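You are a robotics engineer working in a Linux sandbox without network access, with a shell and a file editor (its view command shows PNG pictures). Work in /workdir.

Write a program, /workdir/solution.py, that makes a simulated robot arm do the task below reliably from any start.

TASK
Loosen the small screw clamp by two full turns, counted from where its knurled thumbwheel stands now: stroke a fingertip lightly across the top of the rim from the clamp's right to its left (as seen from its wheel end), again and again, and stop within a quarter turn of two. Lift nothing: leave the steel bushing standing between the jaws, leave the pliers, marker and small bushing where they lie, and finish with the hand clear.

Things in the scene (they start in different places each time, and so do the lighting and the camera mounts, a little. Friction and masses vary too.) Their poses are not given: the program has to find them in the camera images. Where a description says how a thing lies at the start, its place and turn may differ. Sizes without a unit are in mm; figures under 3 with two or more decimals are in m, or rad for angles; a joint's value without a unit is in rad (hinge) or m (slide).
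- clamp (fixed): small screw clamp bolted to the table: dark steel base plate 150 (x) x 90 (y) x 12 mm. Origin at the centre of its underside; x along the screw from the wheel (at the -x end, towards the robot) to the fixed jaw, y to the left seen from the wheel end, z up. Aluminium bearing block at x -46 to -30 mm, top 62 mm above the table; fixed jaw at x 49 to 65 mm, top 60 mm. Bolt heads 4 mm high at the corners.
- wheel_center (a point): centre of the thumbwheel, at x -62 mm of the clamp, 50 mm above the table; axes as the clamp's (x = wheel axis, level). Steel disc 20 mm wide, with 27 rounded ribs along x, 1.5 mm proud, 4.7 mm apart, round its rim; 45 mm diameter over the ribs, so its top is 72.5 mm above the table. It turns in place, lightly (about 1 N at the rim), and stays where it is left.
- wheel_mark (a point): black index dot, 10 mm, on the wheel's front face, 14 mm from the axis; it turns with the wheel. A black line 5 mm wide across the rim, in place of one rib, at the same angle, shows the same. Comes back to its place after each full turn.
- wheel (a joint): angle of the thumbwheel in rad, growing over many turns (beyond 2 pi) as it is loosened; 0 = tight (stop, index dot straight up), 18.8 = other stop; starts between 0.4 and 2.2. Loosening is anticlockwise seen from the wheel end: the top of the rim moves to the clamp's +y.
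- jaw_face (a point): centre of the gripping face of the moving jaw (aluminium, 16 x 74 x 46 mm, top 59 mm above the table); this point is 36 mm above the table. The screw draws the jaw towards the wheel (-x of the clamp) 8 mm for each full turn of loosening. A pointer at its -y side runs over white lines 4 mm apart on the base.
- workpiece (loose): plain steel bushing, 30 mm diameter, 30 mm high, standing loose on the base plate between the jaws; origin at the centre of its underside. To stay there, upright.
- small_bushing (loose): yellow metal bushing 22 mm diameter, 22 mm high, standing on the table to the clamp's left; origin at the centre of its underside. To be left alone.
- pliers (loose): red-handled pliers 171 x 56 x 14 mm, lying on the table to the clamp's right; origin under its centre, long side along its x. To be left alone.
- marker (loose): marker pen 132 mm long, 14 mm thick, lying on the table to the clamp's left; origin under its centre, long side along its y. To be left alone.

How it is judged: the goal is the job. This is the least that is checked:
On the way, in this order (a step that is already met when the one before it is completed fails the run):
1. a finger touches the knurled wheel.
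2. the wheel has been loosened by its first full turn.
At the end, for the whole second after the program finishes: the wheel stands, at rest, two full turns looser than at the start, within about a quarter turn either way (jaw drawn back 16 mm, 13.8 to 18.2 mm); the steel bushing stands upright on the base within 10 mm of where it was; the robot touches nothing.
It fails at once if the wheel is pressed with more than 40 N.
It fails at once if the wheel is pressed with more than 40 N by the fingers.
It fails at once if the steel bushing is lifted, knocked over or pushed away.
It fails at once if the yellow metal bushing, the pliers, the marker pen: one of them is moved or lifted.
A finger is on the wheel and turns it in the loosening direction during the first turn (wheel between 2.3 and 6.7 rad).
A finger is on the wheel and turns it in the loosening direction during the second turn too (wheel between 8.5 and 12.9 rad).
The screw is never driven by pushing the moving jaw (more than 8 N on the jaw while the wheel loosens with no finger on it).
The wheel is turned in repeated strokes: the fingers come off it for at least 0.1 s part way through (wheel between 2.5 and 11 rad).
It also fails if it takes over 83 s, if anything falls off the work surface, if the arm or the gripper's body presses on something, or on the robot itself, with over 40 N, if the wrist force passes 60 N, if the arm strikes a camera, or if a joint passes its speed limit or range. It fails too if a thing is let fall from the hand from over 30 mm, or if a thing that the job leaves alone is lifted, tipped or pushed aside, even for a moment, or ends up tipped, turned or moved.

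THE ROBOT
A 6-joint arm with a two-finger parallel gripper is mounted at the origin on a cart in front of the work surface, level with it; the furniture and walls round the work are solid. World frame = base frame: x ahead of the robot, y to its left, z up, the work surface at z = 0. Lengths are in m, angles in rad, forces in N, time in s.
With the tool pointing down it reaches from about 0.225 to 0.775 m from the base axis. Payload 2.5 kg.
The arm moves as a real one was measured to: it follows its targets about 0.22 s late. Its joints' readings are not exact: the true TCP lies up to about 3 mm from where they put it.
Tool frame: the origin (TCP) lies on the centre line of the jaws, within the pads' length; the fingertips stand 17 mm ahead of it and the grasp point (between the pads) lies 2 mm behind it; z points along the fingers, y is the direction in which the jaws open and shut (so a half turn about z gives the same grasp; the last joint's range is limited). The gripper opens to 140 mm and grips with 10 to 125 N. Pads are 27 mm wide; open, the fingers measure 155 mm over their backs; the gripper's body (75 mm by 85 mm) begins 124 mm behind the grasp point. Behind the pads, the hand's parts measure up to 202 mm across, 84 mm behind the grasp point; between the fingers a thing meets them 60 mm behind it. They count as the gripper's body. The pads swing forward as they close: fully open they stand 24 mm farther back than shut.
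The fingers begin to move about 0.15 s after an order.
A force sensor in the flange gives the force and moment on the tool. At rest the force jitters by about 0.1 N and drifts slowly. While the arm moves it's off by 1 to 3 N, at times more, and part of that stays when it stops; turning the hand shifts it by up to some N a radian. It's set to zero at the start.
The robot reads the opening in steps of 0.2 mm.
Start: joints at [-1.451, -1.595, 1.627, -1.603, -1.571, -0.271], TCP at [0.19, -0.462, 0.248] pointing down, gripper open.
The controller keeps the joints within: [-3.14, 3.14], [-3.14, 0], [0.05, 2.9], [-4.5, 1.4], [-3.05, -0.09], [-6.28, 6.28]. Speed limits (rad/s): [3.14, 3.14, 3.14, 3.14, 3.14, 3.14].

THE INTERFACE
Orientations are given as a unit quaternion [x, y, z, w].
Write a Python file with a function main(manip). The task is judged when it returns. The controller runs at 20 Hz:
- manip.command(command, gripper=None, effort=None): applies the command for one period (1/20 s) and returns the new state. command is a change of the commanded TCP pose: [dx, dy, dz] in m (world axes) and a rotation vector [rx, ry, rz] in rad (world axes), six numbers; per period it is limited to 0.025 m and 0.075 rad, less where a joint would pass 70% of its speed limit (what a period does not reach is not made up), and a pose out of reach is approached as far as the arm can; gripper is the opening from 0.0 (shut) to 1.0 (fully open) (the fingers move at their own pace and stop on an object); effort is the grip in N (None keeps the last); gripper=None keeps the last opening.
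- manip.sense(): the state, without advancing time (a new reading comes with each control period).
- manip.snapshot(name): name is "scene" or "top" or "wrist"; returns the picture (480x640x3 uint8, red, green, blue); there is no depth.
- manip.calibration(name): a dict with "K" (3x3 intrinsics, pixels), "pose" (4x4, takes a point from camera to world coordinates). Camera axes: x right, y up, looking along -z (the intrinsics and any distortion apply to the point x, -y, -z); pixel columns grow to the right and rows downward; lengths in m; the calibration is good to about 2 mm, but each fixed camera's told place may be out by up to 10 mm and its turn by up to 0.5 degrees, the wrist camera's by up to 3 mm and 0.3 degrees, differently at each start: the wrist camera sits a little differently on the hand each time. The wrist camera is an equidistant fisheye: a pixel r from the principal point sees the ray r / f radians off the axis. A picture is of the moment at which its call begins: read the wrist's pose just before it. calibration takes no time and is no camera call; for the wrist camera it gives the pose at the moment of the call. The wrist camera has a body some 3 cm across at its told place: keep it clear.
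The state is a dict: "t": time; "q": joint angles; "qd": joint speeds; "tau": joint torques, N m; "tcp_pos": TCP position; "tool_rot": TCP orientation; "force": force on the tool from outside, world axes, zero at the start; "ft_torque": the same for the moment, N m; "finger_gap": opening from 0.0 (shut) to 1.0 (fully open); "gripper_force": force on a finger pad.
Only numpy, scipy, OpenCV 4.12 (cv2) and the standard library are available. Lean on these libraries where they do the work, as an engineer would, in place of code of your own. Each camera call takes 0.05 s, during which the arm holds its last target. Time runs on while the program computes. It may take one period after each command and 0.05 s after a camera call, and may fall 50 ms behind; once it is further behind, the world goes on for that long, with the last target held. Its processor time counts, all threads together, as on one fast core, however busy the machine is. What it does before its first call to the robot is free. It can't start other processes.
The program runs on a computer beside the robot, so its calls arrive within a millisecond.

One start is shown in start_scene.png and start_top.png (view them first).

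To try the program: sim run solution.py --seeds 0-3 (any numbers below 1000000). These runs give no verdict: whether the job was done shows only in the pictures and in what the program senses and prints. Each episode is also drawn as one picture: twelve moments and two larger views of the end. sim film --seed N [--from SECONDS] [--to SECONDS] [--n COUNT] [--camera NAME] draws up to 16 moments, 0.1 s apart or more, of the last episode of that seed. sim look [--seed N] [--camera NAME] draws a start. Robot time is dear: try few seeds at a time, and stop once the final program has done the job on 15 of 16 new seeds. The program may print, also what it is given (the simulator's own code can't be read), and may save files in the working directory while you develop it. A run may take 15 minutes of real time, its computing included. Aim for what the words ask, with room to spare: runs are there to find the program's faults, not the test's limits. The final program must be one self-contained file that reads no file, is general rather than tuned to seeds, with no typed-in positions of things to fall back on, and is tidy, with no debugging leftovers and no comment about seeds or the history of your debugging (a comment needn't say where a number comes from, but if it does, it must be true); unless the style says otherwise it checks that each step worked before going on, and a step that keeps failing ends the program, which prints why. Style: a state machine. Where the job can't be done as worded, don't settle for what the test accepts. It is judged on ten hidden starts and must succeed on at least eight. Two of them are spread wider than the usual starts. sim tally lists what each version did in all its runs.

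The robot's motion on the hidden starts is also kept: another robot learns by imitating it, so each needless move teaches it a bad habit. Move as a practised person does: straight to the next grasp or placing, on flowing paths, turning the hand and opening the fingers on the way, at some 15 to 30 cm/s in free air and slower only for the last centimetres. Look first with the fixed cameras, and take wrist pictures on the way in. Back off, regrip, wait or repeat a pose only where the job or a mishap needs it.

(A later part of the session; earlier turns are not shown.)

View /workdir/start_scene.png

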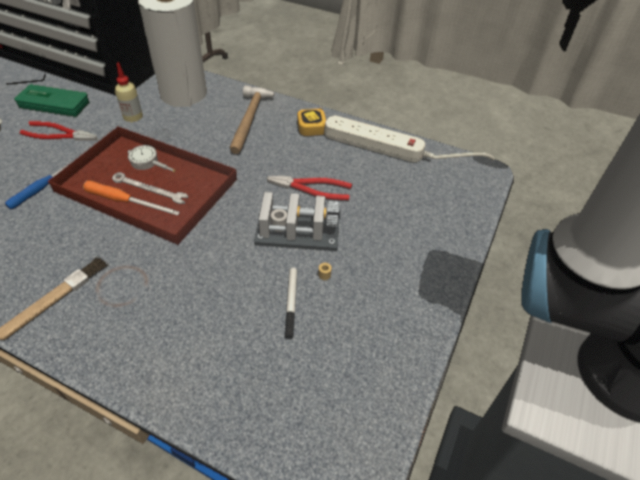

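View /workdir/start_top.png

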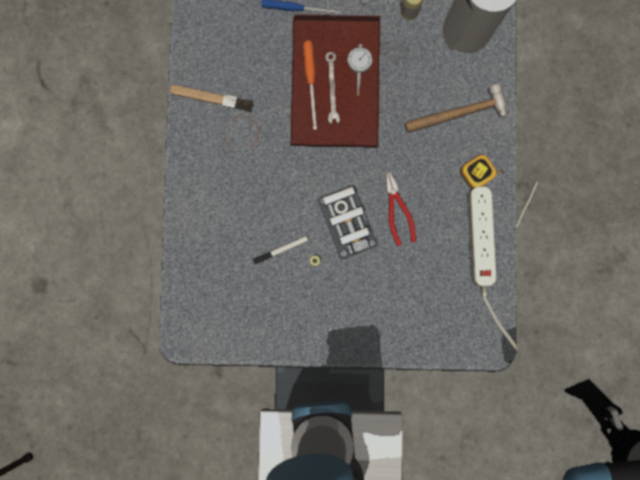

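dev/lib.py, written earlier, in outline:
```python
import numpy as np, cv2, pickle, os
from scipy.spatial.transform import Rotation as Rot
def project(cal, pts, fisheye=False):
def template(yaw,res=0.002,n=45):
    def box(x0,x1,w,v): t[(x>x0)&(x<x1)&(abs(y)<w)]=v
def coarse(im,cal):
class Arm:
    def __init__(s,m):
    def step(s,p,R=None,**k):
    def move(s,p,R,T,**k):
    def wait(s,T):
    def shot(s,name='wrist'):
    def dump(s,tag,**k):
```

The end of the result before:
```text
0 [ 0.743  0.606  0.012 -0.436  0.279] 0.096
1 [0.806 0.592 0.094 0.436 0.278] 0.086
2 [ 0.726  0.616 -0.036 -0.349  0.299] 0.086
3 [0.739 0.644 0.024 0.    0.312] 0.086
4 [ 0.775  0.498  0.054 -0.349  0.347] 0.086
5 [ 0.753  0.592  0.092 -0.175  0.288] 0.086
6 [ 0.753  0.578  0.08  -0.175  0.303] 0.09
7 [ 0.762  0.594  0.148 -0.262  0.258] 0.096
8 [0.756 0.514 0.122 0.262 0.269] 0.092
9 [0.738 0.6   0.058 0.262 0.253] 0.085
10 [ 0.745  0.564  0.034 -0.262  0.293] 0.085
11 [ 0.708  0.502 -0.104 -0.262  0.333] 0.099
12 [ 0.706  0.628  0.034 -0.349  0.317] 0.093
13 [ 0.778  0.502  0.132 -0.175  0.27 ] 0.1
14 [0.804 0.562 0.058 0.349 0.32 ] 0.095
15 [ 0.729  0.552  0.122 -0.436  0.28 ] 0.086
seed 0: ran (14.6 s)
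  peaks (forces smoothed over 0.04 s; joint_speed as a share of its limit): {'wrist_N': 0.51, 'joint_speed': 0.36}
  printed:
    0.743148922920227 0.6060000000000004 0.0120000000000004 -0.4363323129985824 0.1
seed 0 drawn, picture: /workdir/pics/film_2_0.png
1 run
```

```bash
cd /workdir; python3 - <<'E'
import pickle,cv2,numpy as np
d=pickle.load(open('dev/e1_0.pkl','rb'))
w=[s[3][...,::-1] for s in d['shots'] if s[0]=='wrist']
cv2.imwrite('dev/m.png',np.vstack([np.hstack(w[i*2:i*2+2]) for i in range(3)]))
E
```

View /workdir/dev/m.png

View /workdir/pics/film_2_0.png

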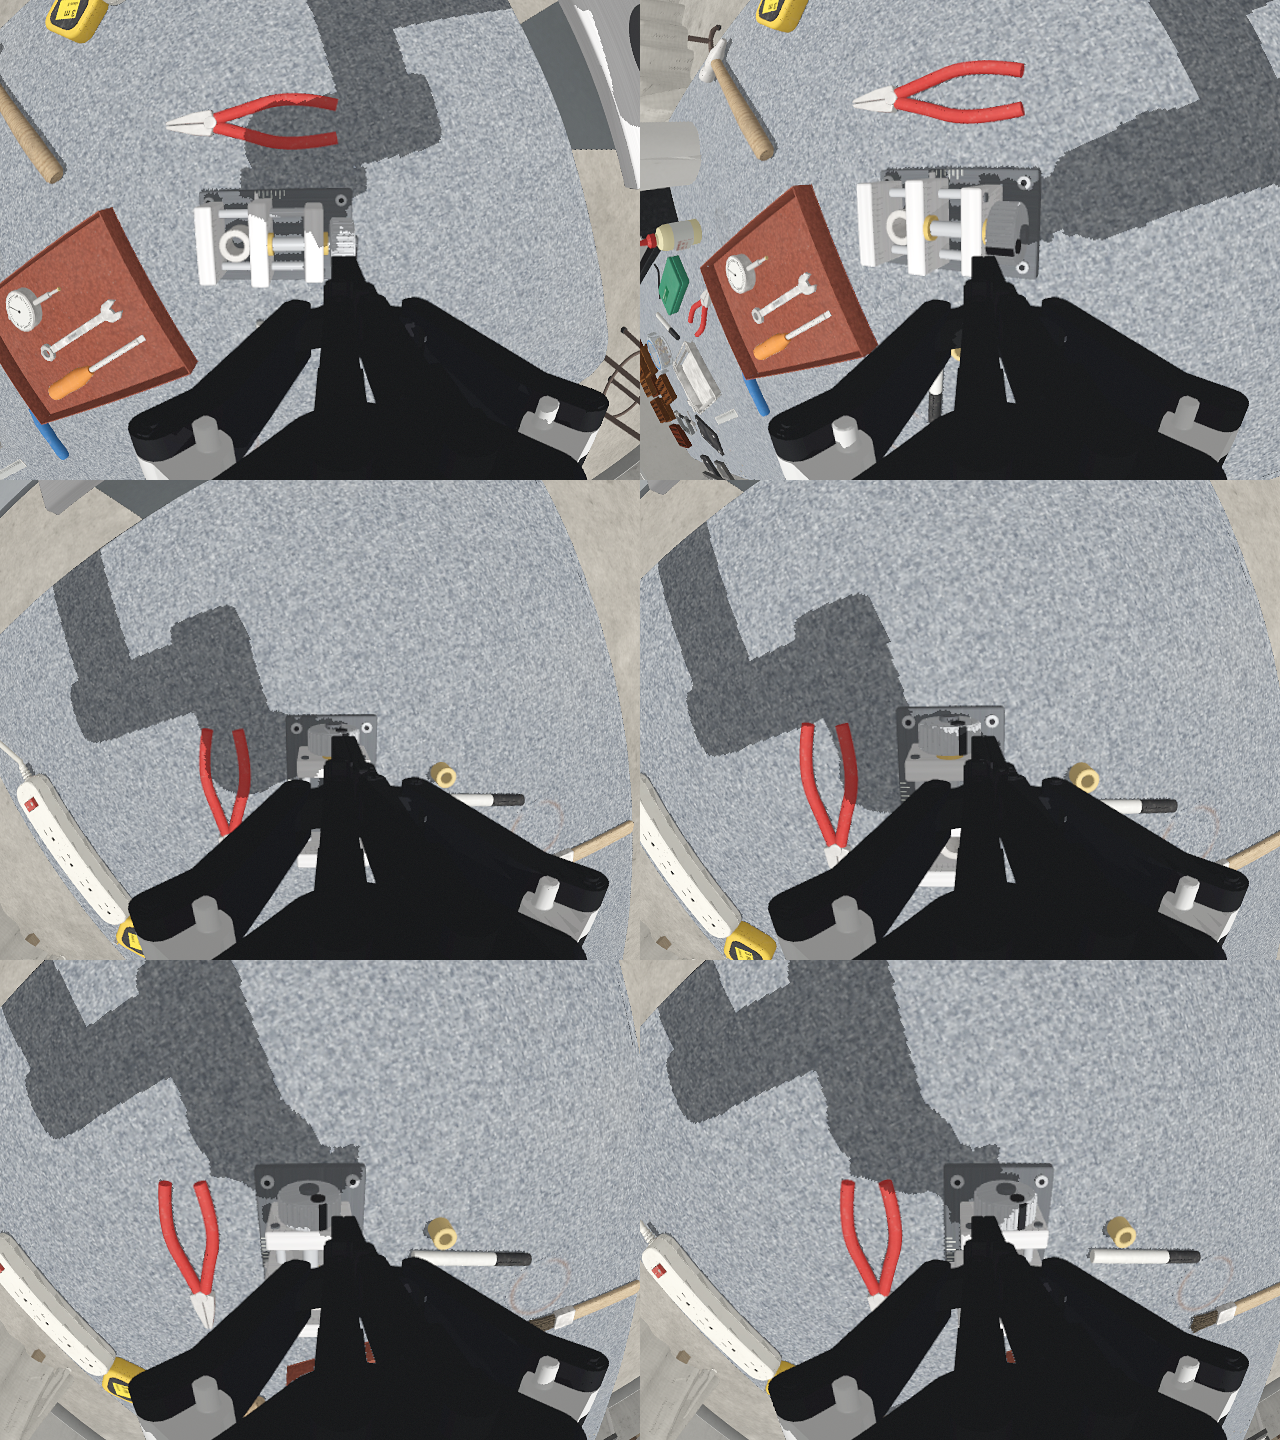

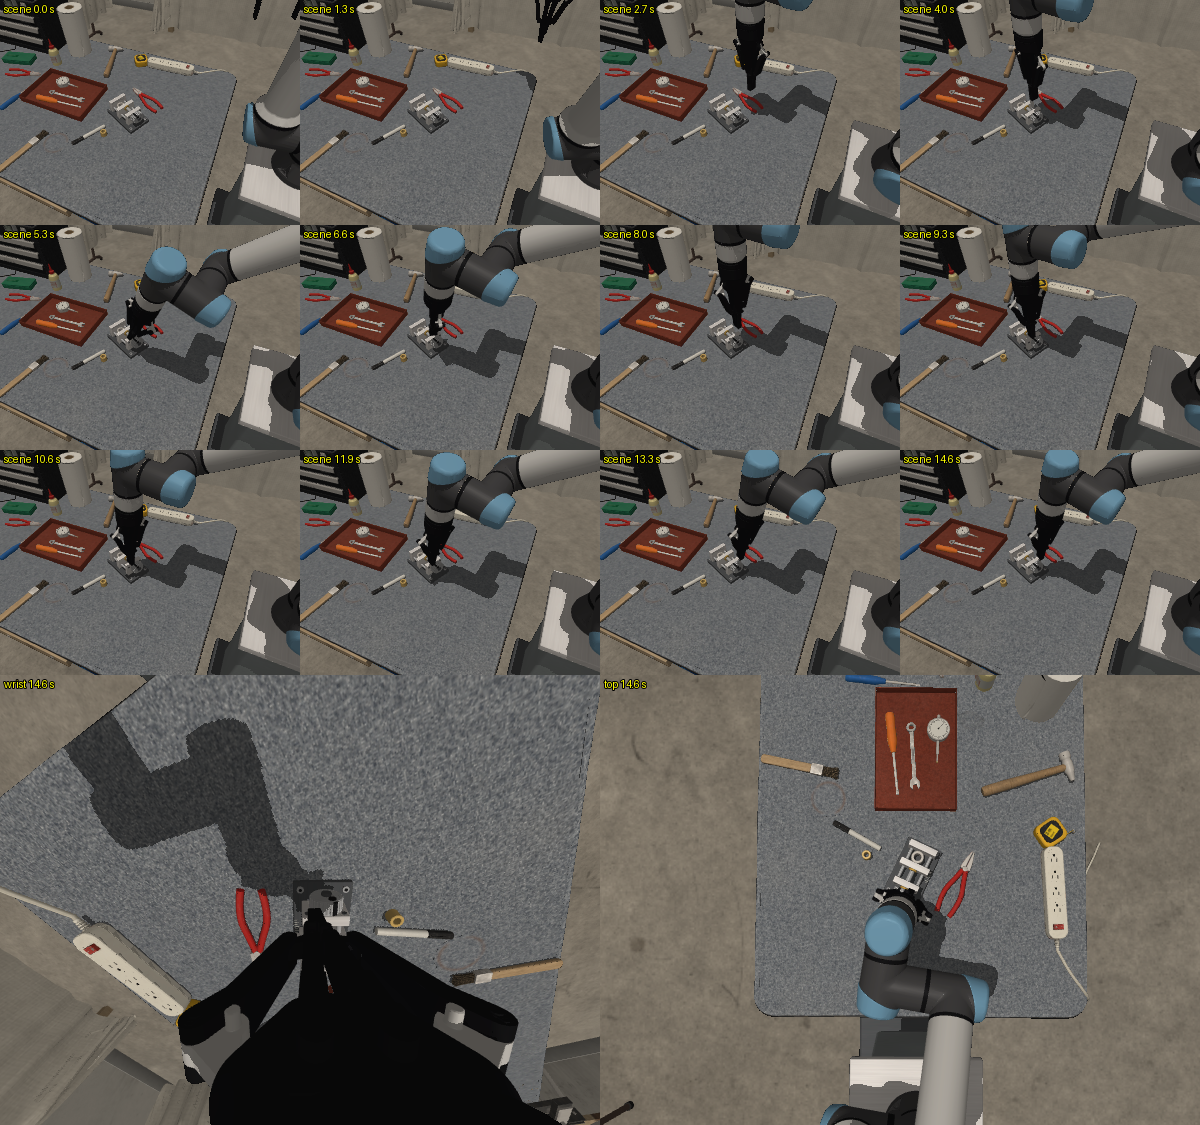

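```bash
cd /workdir; python3 - <<'E'
import pickle,cv2,numpy as np
d=pickle.load(open('dev/e1_0.pkl','rb'))
w=[s[3][...,::-1] for s in d['shots'] if s[0]=='wrist']
z=lambda i,x,y: cv2.resize(w[i][y:y+150,x:x+210],None,fx=4,fy=4,interpolation=cv2.INTER_CUBIC)
cv2.imwrite('dev/m.png',np.vstack([np.hstack([z(0,180,165),z(1,205,155)]),np.hstack([z(4,220,180),z(3,220,200)])]))
E
```

View /workdir/dev/m.png

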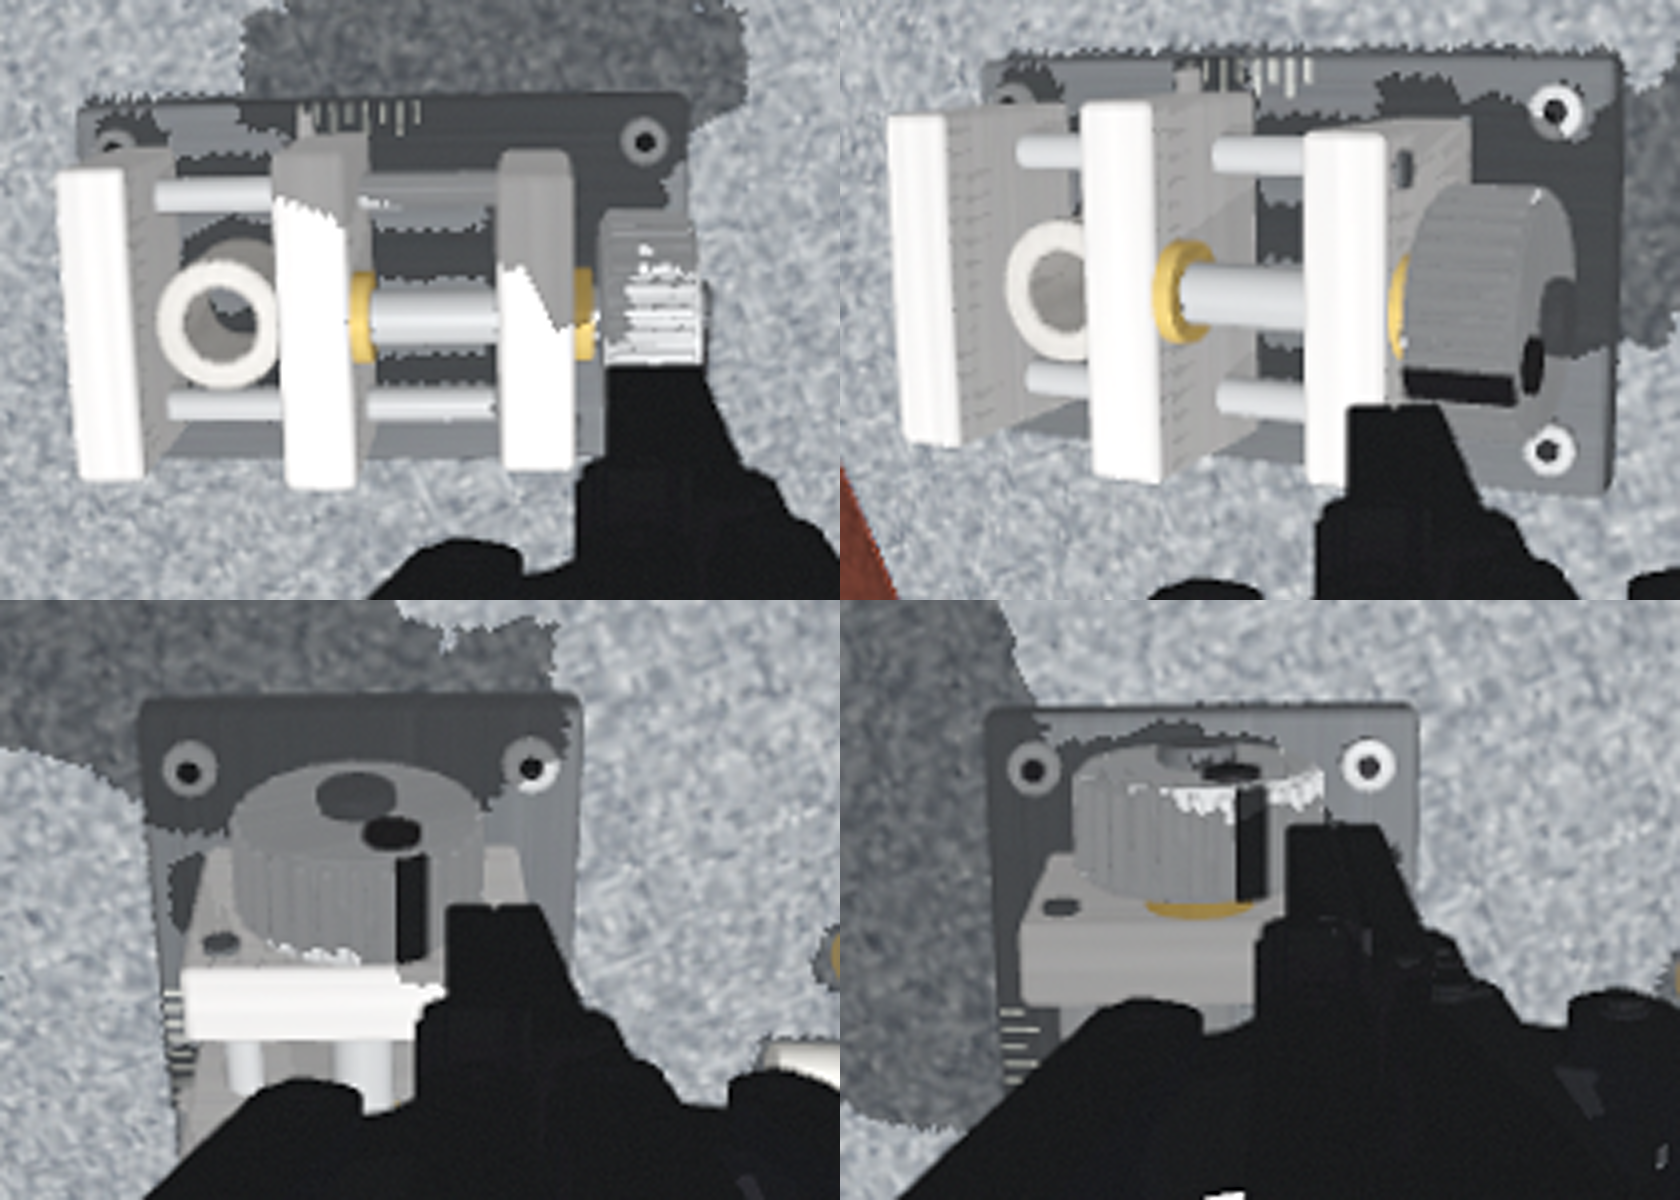

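```bash
cd /workdir; cat > dev/tri.py <<'E'
import sys;sys.path.insert(0,'dev')
from lib import *
from scipy.optimize import least_squares
np.set_printoptions(precision=2,suppress=True)
d=pickle.load(open('dev/e1_0.pkl','rb'))
w=[s for s in d['shots'] if s[0]=='wrist']
off={0:(180,165,0,0),1:(205,155,840,0),4:(220,180,0,600),3:(220,200,840,600)}
def px(i,x,y): o=off[i]; return np.array([(x-o[2]+.5)/4-.5+o[0],(y-o[3]+.5)/4-.5+o[1]])
def cen(i,p):
    g=w[i][3].mean(2);x,y=np.round(p).astype(int);t=g[y-4:y+5,x-4:x+5];print(i,t.min(),np.sort(t.ravel())[[10,40,70]])
    k=np.clip(t.min()+35-t,0,None);Y,X=np.mgrid[y-4:y+5,x-4:x+5];return np.array([(k*X).sum(),(k*Y).sum()])/k.sum()
F={'bR':{0:(646,142),1:(1555,111),4:(188,772),3:(1033,770)},'bL':{1:(1548,451),4:(532,768),3:(1368,767)},
'dot':{1:(1533,366),4:(392,833),3:(1231,771)},'hub':{1:(1558,315),4:(356,796)},
'blkRf':{0:(572,150),1:(1386,133),4:(184,968),3:(1020,930)},'blkRb':{0:(501,150),1:(1305,132),4:(185,1037),3:(1024,1004)},
'blkLb':{0:(504,470),1:(1309,483)},'fixRf':{0:(123,169),1:(945,115)},'fixLf':{0:(143,479),1:(960,445)},'jawRb':{0:(272,152),1:(1081,102)},'jawLb':{0:(286,488),1:(1094,476)}}
P={}
for n,f in F.items():
    o={i:(cen(i,px(i,*p)) if n in('bR','bL') else px(i,*p)) for i,p in f.items()}
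    r=least_squares(lambda X:np.concatenate([project(w[i][2],X,True)-p for i,p in o.items()]),[.55,.03,.03]);P[n]=r.x;print(n,r.x*1000,r.fun)
v=P['bL']-P['bR'];yaw=np.arctan2(v[1],v[0])-np.pi/2;print(yaw,d['pose'])
for n in P: print(n,Rot.from_euler('z',-yaw).apply(P[n]-(P['bL']+P['bR'])/2*[1,1,0])*1000)
E
python3 dev/tri.py
```

```text
0 26.333333333333332 [ 34.   135.33 145.33]
1 22.333333333333332 [ 54.67 164.33 233.67]
4 21.0 [ 29.67 122.33 137.33]
3 28.0 [ 33.33 128.67 142.67]
bR [529.5   10.13  27.23] [ 1.34 -1.14 -1.58 -2.27  1.78  0.95  1.55 -1.59]
1 47.0 [ 60.33 213.   233.67]
4 17.666666666666668 [ 29.   133.67 217.67]
3 49.666666666666664 [ 64.33 219.   235.  ]
bL [555.08  70.03  29.86] [-1.38 -1.83  0.93  1.03  0.77 -2.48]
dot [535.81  49.45  75.26] [-1.83 -1.81  0.74  0.92  0.98 -2.84]
hub [530.28  45.21  67.23] [ 0.29 -0.25  0.26  0.28]
blkRf [547.21   3.51  66.82] [-0.5   3.39 -2.84 -3.52  0.07 -0.29  0.7  -3.2 ]
blkRb [559.96  -2.54  67.67] [-0.17  3.4  -2.2  -3.89  0.91 -0.25  0.2  -2.33]
blkLb [588.01  58.08  62.27] [ 0.    0.08  0.01 -0.07]
fixRf [633.4  -35.61  61.57] [ 0. -0. -0.  0.]
fixLf [662.24  26.95  61.36] [-0.   -0.17 -0.02  0.16]
jawRb [602.76 -24.45  60.89] [-0.03  0.26  0.03 -0.23]
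jawLb [634.17  42.82  59.46] [ 0.    0.25  0.03 -0.23]
-0.403655204160291 (np.float64(0.6060000000000004), np.float64(0.0120000000000004), np.float64(-0.4363323129985824))
bR [ -0.   -32.57  27.23]
bL [-0.   32.57 29.86]
dot [-9.64  6.07 75.26]
hub [-13.06  -0.    67.23]
blkRf [ 18.89 -31.7   66.82]
blkRb [ 32.99 -32.26  67.67]
blkLb [34.97 34.51 62.27]
fixRf [113.52 -33.82  61.57]
fixLf [115.47  35.03  61.36]
jawRb [ 80.96 -35.6   60.89]
jawLb [83.42 38.61 59.46]
```

```bash
cd /workdir; cat >> dev/tri.py <<'E'
print('bundle')
names=['bx','by','bz','wb','wf','wj','jx','hubx','ang']
def model(q):
    bx,by,bz,wb,wf,wj,jx,hx,an=q
    return {'bR':(bx,-by,bz),'bL':(bx,by,bz),'dot':(-72,14*np.sin(an),50+14*np.cos(an)),'hub':(hx,0,50),'blkRf':(-46,-wb,62),'blkRb':(-30,-wb,62),'blkLb':(-30,wb,62),'fixRf':(49,-wf,60),'fixLf':(49,wf,60),'jawRb':(jx,-wj,59),'jawLb':(jx,wj,59)}
obs=[(n,i,(cen(i,px(i,*p)) if n in('bR','bL') else px(i,*p))) for n,f in F.items() for i,p in f.items()]
def res(x):
    M=model(x[10:]);D=np.eye(4);D[:3,3]=x[4:7]/1000;D[:3,:3]=Rot.from_rotvec(np.radians(x[7:10])).as_matrix()
    r=[project(dict(K=w[i][2]['K'],pose=w[i][2]['pose']@D),(x[:3]+Rot.from_euler('z',x[3]).apply(M[n]))/1000,True)-p for n,i,p in obs]
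    return np.r_[np.concatenate(r),x[4:7]/6,x[7:10]/.6,x[2]/5]
r=least_squares(res,[606,12,0,-.42,0,0,0,0,0,0,-64,34,16,34,35,37,18,-73,.5])
print(r.x[:10],dict(zip(names,r.x[10:].round(2))),r.fun)
for i in (0,1,4):
    s=w[i][1];R=Rot.from_quat(s['tool_rot'])
    print(project(w[i][2],s['tcp_pos']+R.apply([[.0135,-.0075,.017],[.0135,.0075,.017]]),True))
print(px(1,1349,407),px(1,1441,405))
E
python3 dev/tri.py | sed -n '/bundle/,$p'
```

```text
bundle
0 26.333333333333332 [ 34.   135.33 145.33]
1 22.333333333333332 [ 54.67 164.33 233.67]
4 21.0 [ 29.67 122.33 137.33]
3 28.0 [ 33.33 128.67 142.67]
1 47.0 [ 60.33 213.   233.67]
4 17.666666666666668 [ 29.   133.67 217.67]
3 49.666666666666664 [ 64.33 219.   235.  ]
[600.98  14.12   1.12  -0.41  -2.1    6.95  -0.53  -0.91  -0.5    0.17] {'bx': np.float64(-63.93), 'by': np.float64(33.33), 'bz': np.float64(20.8), 'wb': np.float64(32.64), 'wf': np.float64(34.28), 'wj': np.float64(36.83), 'jx': np.float64(17.18), 'hubx': np.float64(-72.95), 'ang': np.float64(0.44)} [ 0.28 -1.11  0.32 -0.43  0.73  0.92  0.5  -0.34 -0.14 -0.58  0.35  0.66
  0.   -0.84  0.14 -0.86  0.37  0.26  0.54  0.77  0.11 -0.2   0.6   0.09
  0.13  3.8   0.74 -1.45 -1.65 -0.39 -0.89 -2.26 -1.67  4.17 -0.61 -1.6
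  0.06  0.78 -0.54  0.25 -0.46 -0.08 -0.39  0.85 -0.33 -0.17  0.01  0.06
  0.93 -0.6   0.95  0.28 -0.91 -0.35 -0.09 -0.36  0.59 -0.57  0.51 -0.34
 -0.35  1.16 -0.09 -1.51 -0.83  0.29  0.22]
[[331.71 249.93]
 [355.8  249.9 ]]
[[331.71 249.94]
 [355.8  249.91]]
[[331.72 249.93]
 [355.8  249.9 ]]
[331.88 256.38] [354.88 255.88]
```

```bash
cd /workdir; sed -i "s/^def res(x):/obs=[o for o in obs if not (o[1]==0 and o[0] in ('blkRf','blkRb','jawRb'))]\ndef res(x):/" dev/tri.py; python3 dev/tri.py | sed -n '/bundle/,$p' | tail -15
```

```text
4 17.666666666666668 [ 29.   133.67 217.67]
3 49.666666666666664 [ 64.33 219.   235.  ]
[600.57  13.77   0.63  -0.42  -0.17   3.66  -1.73  -0.1   -0.2   -0.07] {'bx': np.float64(-63.48), 'by': np.float64(33.61), 'bz': np.float64(18.3), 'wb': np.float64(31.48), 'wf': np.float64(34.18), 'wj': np.float64(36.61), 'jx': np.float64(17.18), 'hubx': np.float64(-72.9), 'ang': np.float64(0.46)} [-0.08 -0.13  0.8  -0.43  0.23  0.37  0.13  0.03  0.13 -0.15  0.07  0.5
 -0.14 -0.01  0.03 -0.34  0.07 -0.08  0.3   0.73  0.02  0.16  0.03  0.04
  0.69  0.22 -0.99 -0.52 -0.19 -2.3  -0.67  0.04  0.59  0.92  0.01  0.42
 -0.81 -0.11 -0.81 -0.23 -0.27  0.31  0.05  0.23  0.36  0.    0.5   0.48
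 -0.08 -0.04  0.08  0.17  0.03 -0.2  -0.03  0.61 -0.29 -0.17 -0.33 -0.12
  0.13]
[[331.71 249.93]
 [355.8  249.9 ]]
[[331.71 249.94]
 [355.8  249.91]]
[[331.72 249.93]
 [355.8  249.9 ]]
[331.88 256.38] [354.88 255.88]
```

```bash
cd /workdir; cat >> dev/lib.py <<'E'
class Frame:
    def __init__(s,x,y,yaw): s.o=np.array([x,y,0.]); s.yaw=yaw; s.R=Rot.from_euler('z',yaw); s.M=s.R.as_matrix()
    def w(s,p): return s.o+np.asarray(p)@s.M.T
    def l(s,p): return (np.asarray(p)-s.o)@s.M
def sample(im,cal,P):
    uv=project(cal,P,True).astype(np.float32)
    return cv2.remap(im.mean(2,dtype=np.float32),uv,None,cv2.INTER_LINEAR,borderMode=cv2.BORDER_REPLICATE)
def sockets(im,cal,F,dbg=None):
    res=.0005
    xs=np.arange(-.064-.035,-.064+.035,res); ys=np.arange(-.075,.075,res)
    P=np.stack([*np.meshgrid(xs,ys,indexing='ij'),np.full((len(xs),len(ys)),.016)],-1)
    g=np.log(sample(im,cal,F.w(P))+10)
    k=np.zeros((19,19),np.uint8);cv2.circle(k,(9,9),8,1,1)
    sc=cv2.erode(g,k)-cv2.GaussianBlur(g,(0,0),1.5)
    if dbg is not None: dbg.append((g,sc))
    n,lab=cv2.connectedComponents((sc>.3).astype(np.uint8))
    c=[]
    for i in range(1,n):
        m=lab==i; w=sc[m]-.3
        c.append((sc[m].max(),(P[m]*w[:,None]).sum(0)/w.sum()))
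    best=None
    for sa,a in c:
        for sb,b in c:
            v=b-a
            if abs(v[1]-.068)<.004 and abs(v[0])<.01 and (best is None or sa+sb>best[0]): best=(sa+sb,a,b)
    if best is None: return None
    _,a,b=best; v=b-a; yaw=F.yaw+np.arctan2(-v[0],v[1])
    o=F.w((a+b)/2)-Rot.from_euler('z',yaw).apply([-.064,0,.016])
    print('sock',[round(float(s),2) for s,_ in c],'sep',round(np.linalg.norm(v)*1000,2),np.round(o*1000,1),round(np.degrees(yaw),2))
    return Frame(o[0],o[1],yaw)
def dot(im,cal,F,dbg=None):
    res=.0005; u=np.arange(-.021,.0211,res); Z,Y=np.meshgrid(-u,-u,indexing='ij')
    g=sample(im,cal,F.w(np.stack([np.full(Y.shape,-.0722),Y,Z+.05],-1)))
    if dbg is not None: dbg.append(g)
    r=np.hypot(Y,Z); ring=(r>.009)&(r<.019)
    ref=np.median(g[ring]); 
    b=cv2.GaussianBlur(g,(0,0),3); b[(r<.011)|(r>.017)]=999
    i=np.unravel_index(b.argmin(),b.shape)
    w=np.clip((ref+b[i])/2-g,0,None)*(np.hypot(Y-Y[i],Z-Z[i])<.007)
    y,z=(w*Y).sum()/w.sum(),(w*Z).sum()/w.sum()
    return np.arctan2(y,z),np.hypot(y,z),b[i],ref
E
cat > dev/e2_body.py <<'E'
def main(m):
    a=Arm(m); im,c=a.shot('top'); v,x,y,yaw,_=coarse(im,c); print(v,x,y,yaw)
    F=Frame(x,y,yaw); d=np.radians; tilt=d(25)
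    def tcp(p): return F.w(p)-toolR(F.yaw,d(90),tilt).apply([0,-.0075,.017])
    def go(p,T,**k): a.move(tcp(p),toolR(F.yaw,d(90),tilt),T,**k)
    go([-.075,-.04,.12],3.6,gripper=0.0,effort=60); im,c=a.shot(); sockets(im,c,F); a.wait(.5); im,c=a.shot(); F=sockets(im,c,F)
    go([-.062,-.005,.080],1); a.wait(.5); im,c=a.shot(); print(dot(im,c,F)); sockets(im,c,F)
    f0=a.s['force'].copy(); z=.080; z0=None
    while z>.064:
        z-=.00015; s=a.step(tcp([-.062,-.005,z])); f=s['force']-f0
        if f[2]>3: break
    a.wait(.5); f=a.s['force']-f0; print('touch',z,f)
    for i in range(6):
        z+=.0003; a.step(tcp([-.062,-.005,z])); a.wait(.4); f=a.s['force']-f0; print(z,f.round(2),a.s['tcp_pos'][2]-a.p[2])
        if f[2]<.7: break
    go([-.062,-.02,z+.004],.5); a.wait(.4); im,c=a.shot(); print(dot(im,c,F))
    for dep in (.0003,.0006,.001,.0014):
        go([-.062,-.02,z-dep],.3); n=len(a.log)
        go([-.062,.02,z-dep],1.2); go([-.062,.022,z+.004],.3); a.shot(); go([-.062,-.02,z+.004],.6); a.wait(.3)
        pk=max(l['force'][2]-f0[2] for l in a.log[n:])
        im,c=a.shot(); print(dep,pk,dot(im,c,F))
        if pk>15: break
    a.dump('e2',pose=(F.o[0],F.o[1],F.yaw),f0=f0,z=z)
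E
cat dev/lib.py dev/e2_body.py > dev/e2.py; sim run dev/e2.py --seeds 1
```

```text
seed 1: ran (24.6 s)
  peaks (forces smoothed over 0.04 s; joint_speed as a share of its limit): {'wrist_N': 7.87, 'joint_speed': 0.52}
  printed:
    0.7909284234046936 0.5540000000000004 0.08000000000000046 0.4363323129985824
    sock [0.98, 0.53] sep 68.14 [560.8  63.5   0. ] 23.87
    sock [0.85, 0.51] sep 68.21 [560.8  63.5   0. ] 23.76
    (np.float64(1.8272126089193792), np.float64(0.014313825043602017), np.float32(57.67366), np.float32(130.07944))
    sock [1.05, 0.57] sep 68.38 [561.1  63.6   0. ] 23.66
    touch 0.07220000000000014 [-3.32997335 -0.30964253  7.63826371]
    0.07250000000000013 [-2.19 -0.53  5.27] 0.00033583514881763143
    0.07280000000000013 [-1.26 -0.34  3.55] 0.00021483464275316722
    0.07310000000000012 [-0.23 -0.46  1.64] 0.00010542198696836258
    0.07340000000000012 [ 0.32 -0.16  0.81] 2.9931553053433313e-05
    0.07370000000000011 [ 0.5   0.12 -0.17] -1.9383667727787546e-05
    (np.float64(1.8676559685922072), np.float64(0.014506281659000532), np.float32(65.29544), np.float32(132.06674))
    0.0003 0.5996038438872829 (np.float64(1.8677948176423589), np.float64(0.014511253929672131), np.float32(64.681114), np.float32(131.78174))
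    0.0006 0.7496404395356477 (np.float64(2.057440810920279), np.float64(0.014974130465815111), np.float32(63.498203), np.float32(131.87662))
    0.001 2.675323375494475 (np.float64(-3.023132796085976), np.float64(0.01711751490772422), np.float32(67.81683), np.float32(132.71094))
    0.0014 5.2583167655338805 (np.float64(-1.73376422021594), np.float64(0.014546833992369796), np.float32(55.658447), np.float32(132.78906))
seed 1 drawn, picture: /workdir/pics/film_3_1.png
1 run
```

```bash
cd /workdir; cat > dev/plot.py <<'E'
import numpy as np,cv2
def plot(t,rows,fn,W=1600,H=220):
    out=[]
    for name,ys in rows:
        im=np.full((H,W,3),255,np.uint8);lo=min(np.min(y) for y in ys);hi=max(np.max(y) for y in ys)+1e-9
        X=lambda v:(v-t[0])/(t[-1]-t[0])*(W-60)+55; Y=lambda v:H-12-(v-lo)/(hi-lo)*(H-24)
        for s in range(int(np.ceil(t[0])),int(t[-1])+1): cv2.line(im,(int(X(s)),0),(int(X(s)),H),(225,)*3);cv2.putText(im,str(s),(int(X(s)),H-2),0,.35,(0,0,0))
        for v in np.linspace(lo,hi,5): cv2.line(im,(50,int(Y(v))),(W,int(Y(v))),(225,)*3);cv2.putText(im,'%.1f'%v,(0,int(Y(v))+4),0,.4,(0,0,0))
        for y,c in zip(ys,[(0,0,220),(0,150,0),(220,0,0),(0,0,0)]): cv2.polylines(im,[np.c_[X(t),Y(y)].astype(np.int32)],False,c,1,cv2.LINE_AA)
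        cv2.putText(im,name,(70,15),0,.5,(0,0,0));out.append(im)
    cv2.imwrite(fn,np.vstack(out))
E
python3 - <<'E'
import sys;sys.path.insert(0,'dev')
from lib import *
from plot import plot
d=pickle.load(open('dev/e2_0.pkl','rb'));F=Frame(*d['pose']);L=[l for l in d['log'] if l['t']>5.2]
t=np.array([l['t'] for l in L]);e=Rot.from_quat(L[-1]['tool_rot']).apply([0,-.0075,.017])
p=F.l(np.array([l['tcp_pos'] for l in L])+e)*1000;c=F.l(np.array([l['cmd'] for l in L])+e)*1000;f=(np.array([l['force'] for l in L]))@F.M
plot(t,[('y',[p[:,1],c[:,1]]),('z',[p[:,2],c[:,2]]),('x',[p[:,0],c[:,0]]),('f xyz',f.T),('gap',[np.array([l['finger_gap']*140 for l in L])])],'dev/p.png')
w=[s for s in d['shots'] if s[0]=='wrist']
z=[cv2.resize(s[3][150:300,250:460,::-1],None,fx=2,fy=2,interpolation=cv2.INTER_CUBIC) for s in w]
cv2.imwrite('dev/m.png',np.vstack([np.hstack(z[i*4:i*4+4]) for i in range(3)]))
print([round(l['finger_gap'],2) for l in d['log'][:40]])
E
```

View /workdir/dev/p.png

View /workdir/dev/m.png

```text
[1.0, 1.0, 1.0, 0.93, 0.84, 0.75, 0.66, 0.57, 0.48, 0.39, 0.3, 0.22, 0.13, 0.04, 0.0, 0.0, 0.0, 0.0, 0.0, 0.0, 0.0, 0.0, 0.0, 0.0, 0.0, 0.0, 0.0, 0.0, 0.0, 0.0, 0.0, 0.0, 0.0, 0.0, 0.0, 0.0, 0.0, 0.0, 0.0, 0.0]
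```

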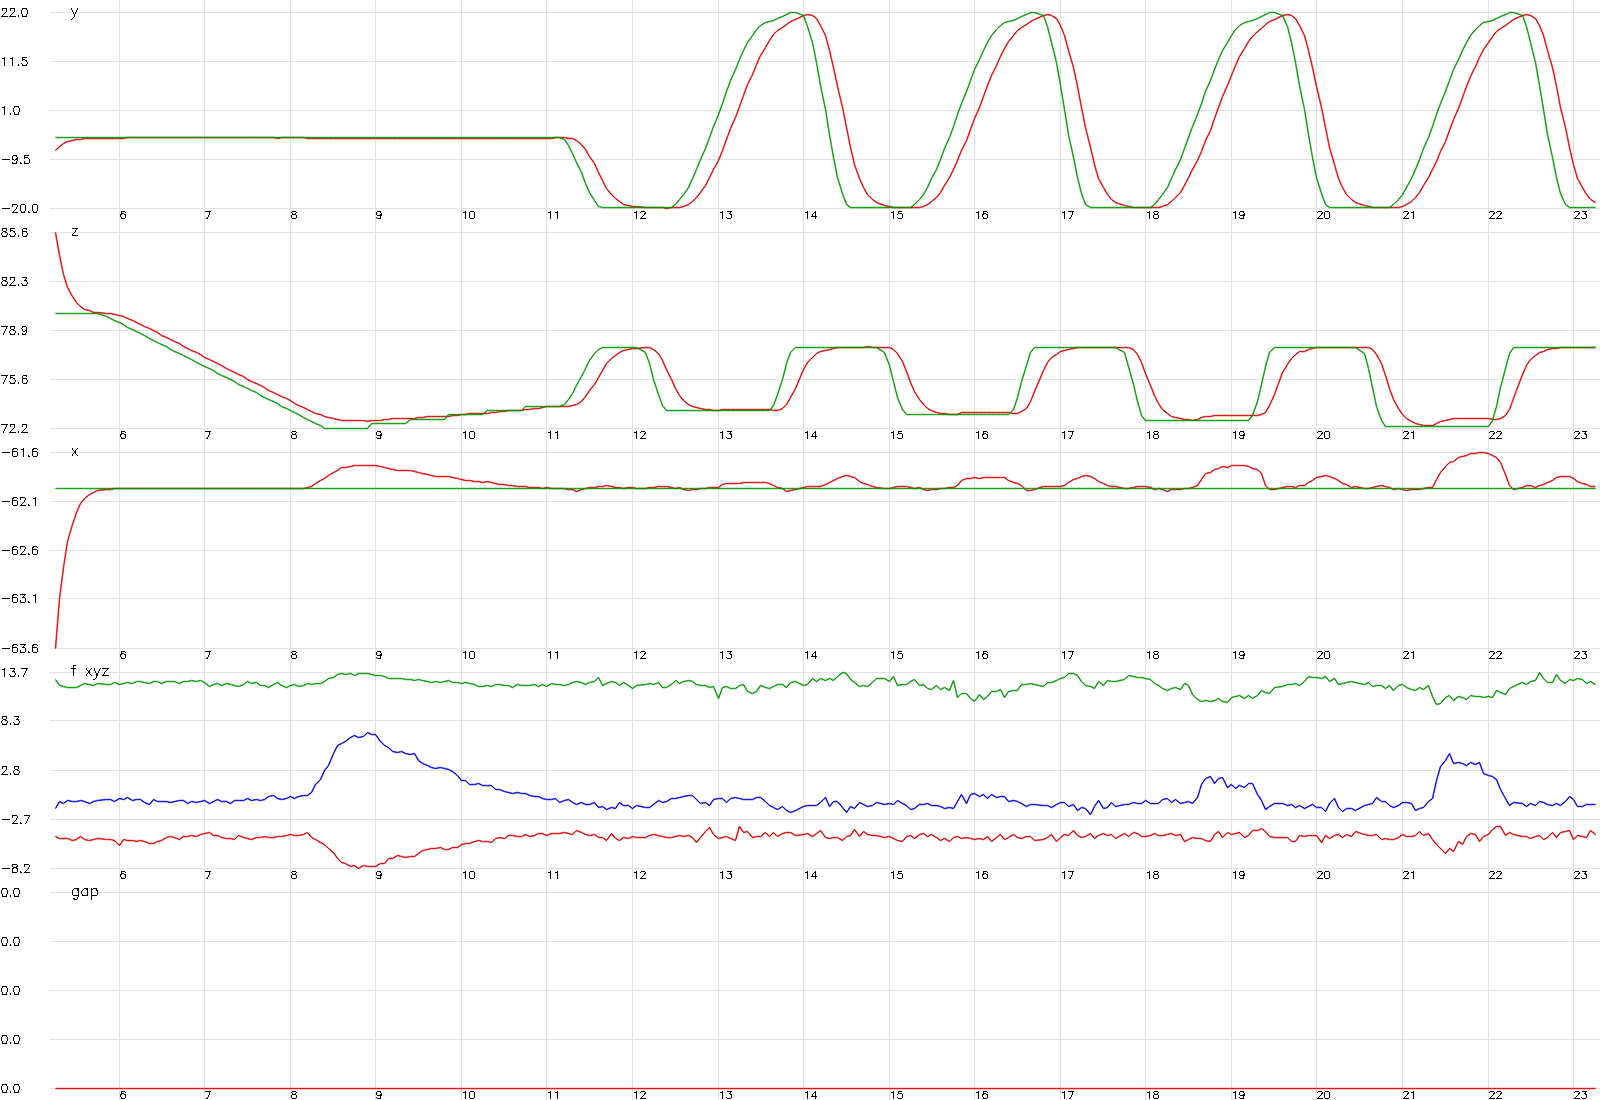

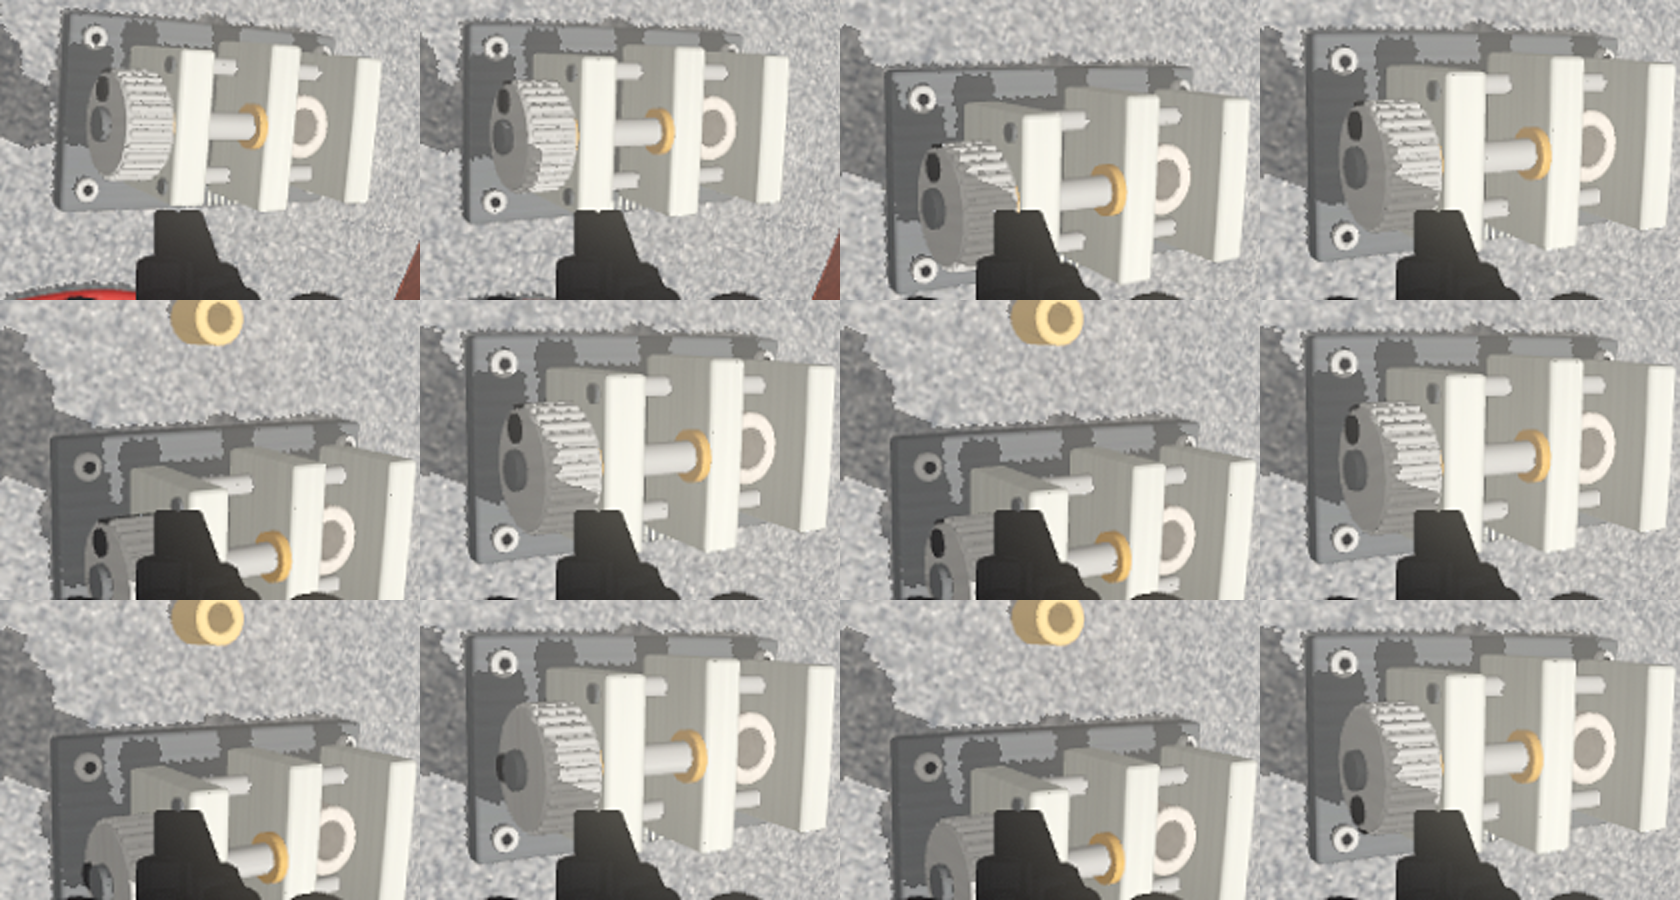

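```bash
cd /workdir; python3 - <<'E'
import sys;sys.path.insert(0,'dev')
from lib import *
np.set_printoptions(precision=4,suppress=True,linewidth=200)
for fn in('e1_0','e2_0'):
    d=pickle.load(open(f'dev/{fn}.pkl','rb'));w=[s for s in d['shots'] if s[0]=='wrist'];_,s,c,im=w[1]
    R=Rot.from_quat(s['tool_rot']);T=np.eye(4);T[:3,:3]=R.as_matrix();T[:3,3]=s['tcp_pos']
    print(c['K'][[0,0,1],[0,2,2]],(np.linalg.inv(T)@c['pose'])[:3].ravel())
    print(project(c,s['tcp_pos']+R.apply([[.0135,-.0075,.017],[.0135,.0075,.017]]),True).ravel())
    g=im.mean(2).astype(int);print(g[252:260,322:360:2])
F=Frame(*d['pose']);D=[]
for i in (0,1,2,3,5):sockets(w[i][3],w[i][2],F,D)
a=np.hstack([np.vstack([(g-3.5)*120,np.clip(sc,0,1)*255]) for g,sc in D]);
E=[]
for i in (0,1,2,3,9,11):print(dot(w[i][3],w[i][2],F,E))
b=cv2.resize(np.hstack(E),(a.shape[1],a.shape[1]//6))
cv2.imwrite('dev/m.png',np.vstack([a,b]))
L=[l for l in d['log'] if 8.8<l['t']<12.2]
for l in L[-24:]:print(round(l['t'],2),(F.l(l['cmd'])*1000).round(2),(F.l(l['tcp_pos'])*1000).round(2))
E
```

View /workdir/dev/m.png

```text
[371.6483 316.2018 240.1326] [ 0.      0.9788  0.2047  0.0665  1.     -0.0001  0.0001 -0.0171  0.0001  0.2047 -0.9788 -0.2069]
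[331.7132 249.9385 355.7994 249.9084]
[[248 251 249 251 253 255 253 250 252 236 167 171  78  30  30  30  31  32  32]
 [247 251 249 251 253 255 254 251 252 237 168 163  85  33  36  31  31  31  32]
 [247 251 250 251 253 255 255 253 254 238 165 172 125  64  65  46  46  41  37]
 [246 251 249 251 254 255 227 225 226 210 172 177 150 117 127 129 124 104  78]
 [247 251 249 251 255 167 102 101 100  87  84 101  53  40  44  42  60 145 143]
 [247 251 250 251 255  70  16  18  20  19  32  42  22  24  24  24  28 134 141]
 [247 251 249 251 255  49  26  24  25  26  26  23  27  25  25  25  21 127 137]
 [247 251 250 251 255  50  26  29  24  28  27  27  26  26  26  28  26  96 141]]
[371.6483 316.2018 240.1326] [ 0.      0.9788  0.2047  0.0665  1.     -0.0001  0.0001 -0.0171  0.0001  0.2047 -0.9788 -0.2069]
[331.7234 249.9323 355.8095 249.9022]
[[134 122 144 159 225 243 241 242 242 243 244 236 228 169 220 152 172 223 151]
 [150 152 149 160 227 245 244 244 243 244 246 238 228 171 192 158 172 218 150]
 [152 150 150 162 233 251 250 250 246 248 251 243 220 173 192 156 168 178 151]
 [152 151 152  78  79  83  81  79 207 111  76  73  70  69 113 126 152 156 185]
 [152 151 137  64  64  65  64  66 103  70  70  72  72  74  86 178 206 186 186]
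 [147 152 132  63  66  69  68  70  67  69  71  74  75  75  74 190 197 187 195]
 [200 184 149  64  67  68  69  70  70  71  72  73  74  75  72 175 193 191 200]
 [205 189 158  63  67  67  69  68  70  71  72  73  73  74  73 149 198 191 195]]
sock [0.97, 0.53] sep 68.08 [560.8  63.5   0. ] 23.88
sock [0.83, 0.52] sep 68.17 [560.7  63.4   0. ] 23.75
sock [1.05, 0.57] sep 68.38 [561.1  63.6   0. ] 23.66
sock [0.94, 0.51] sep 68.17 [561.   63.6   0. ] 23.72
sock [0.92, 0.52] sep 68.34 [560.8  63.7   0. ] 23.8
(np.float64(1.9050633085143318), np.float64(0.014610724075527815), np.float32(70.50709), np.float32(132.76074))
(np.float64(1.9064825247407606), np.float64(0.014735392994472369), np.float32(68.02323), np.float32(131.83008))
(np.float64(1.8272126089193792), np.float64(0.014313825043602017), np.float32(57.67366), np.float32(130.07944))
(np.float64(1.8676559685922072), np.float64(0.014506281659000532), np.float32(65.29544), np.float32(132.06674))
(np.float64(-3.023132796085976), np.float64(0.01711751490772422), np.float32(67.81683), np.float32(132.71094))
(np.float64(-1.73376422021594), np.float64(0.014546833992369796), np.float32(55.658447), np.float32(132.78906))
10.95 [-62.39  -5.    92.28] [-62.38  -5.02  92.18]
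11.0 [-62.39  -5.    92.28] [-62.38  -5.01  92.22]
11.05 [-62.39  -5.    92.28] [-62.38  -5.    92.24]
11.1 [-62.39  -5.    92.28] [-62.38  -5.    92.25]
11.15 [-62.39  -5.    92.28] [-62.38  -5.    92.26]
11.2 [-62.39  -5.42  92.39] [-62.38  -5.    92.26]
11.25 [-62.39  -6.56  92.69] [-62.4   -5.05  92.28]
11.3 [-62.39  -8.24  93.14] [-62.4   -5.21  92.32]
11.35 [-62.39 -10.28  93.68] [-62.41  -5.56  92.41]
11.4 [-62.39 -12.5   94.28] [-62.4   -6.32  92.62]
11.45 [-62.39 -14.72  94.87] [-62.39  -7.43  92.92]
11.5 [-62.39 -16.76  95.41] [-62.38  -8.88  93.32]
11.55 [-62.39 -18.44  95.86] [-62.37 -10.55  93.76]
11.6 [-62.39 -19.58  96.16] [-62.37 -12.36  94.25]
11.65 [-62.39 -20.    96.28] [-62.36 -14.15  94.73]
11.7 [-62.39 -20.    96.28] [-62.36 -15.76  95.16]
11.75 [-62.39 -20.    96.28] [-62.36 -17.08  95.5 ]
11.8 [-62.39 -20.    96.28] [-62.37 -18.04  95.75]
11.85 [-62.39 -20.    96.28] [-62.38 -18.71  95.93]
11.9 [-62.39 -20.    96.28] [-62.38 -19.16  96.05]
11.95 [-62.39 -20.    96.28] [-62.38 -19.46  96.13]
12.0 [-62.39 -20.    96.28] [-62.37 -19.66  96.19]
12.05 [-62.39 -20.    96.28] [-62.38 -19.77  96.21]
12.15 [-62.39 -20.    95.96] [-62.39 -19.9   96.25]
[ WARN:0@0.493] global loadsave.cpp:1063 imwrite_ Unsupported depth image for selected encoder is fallbacked to CV_8U.
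```

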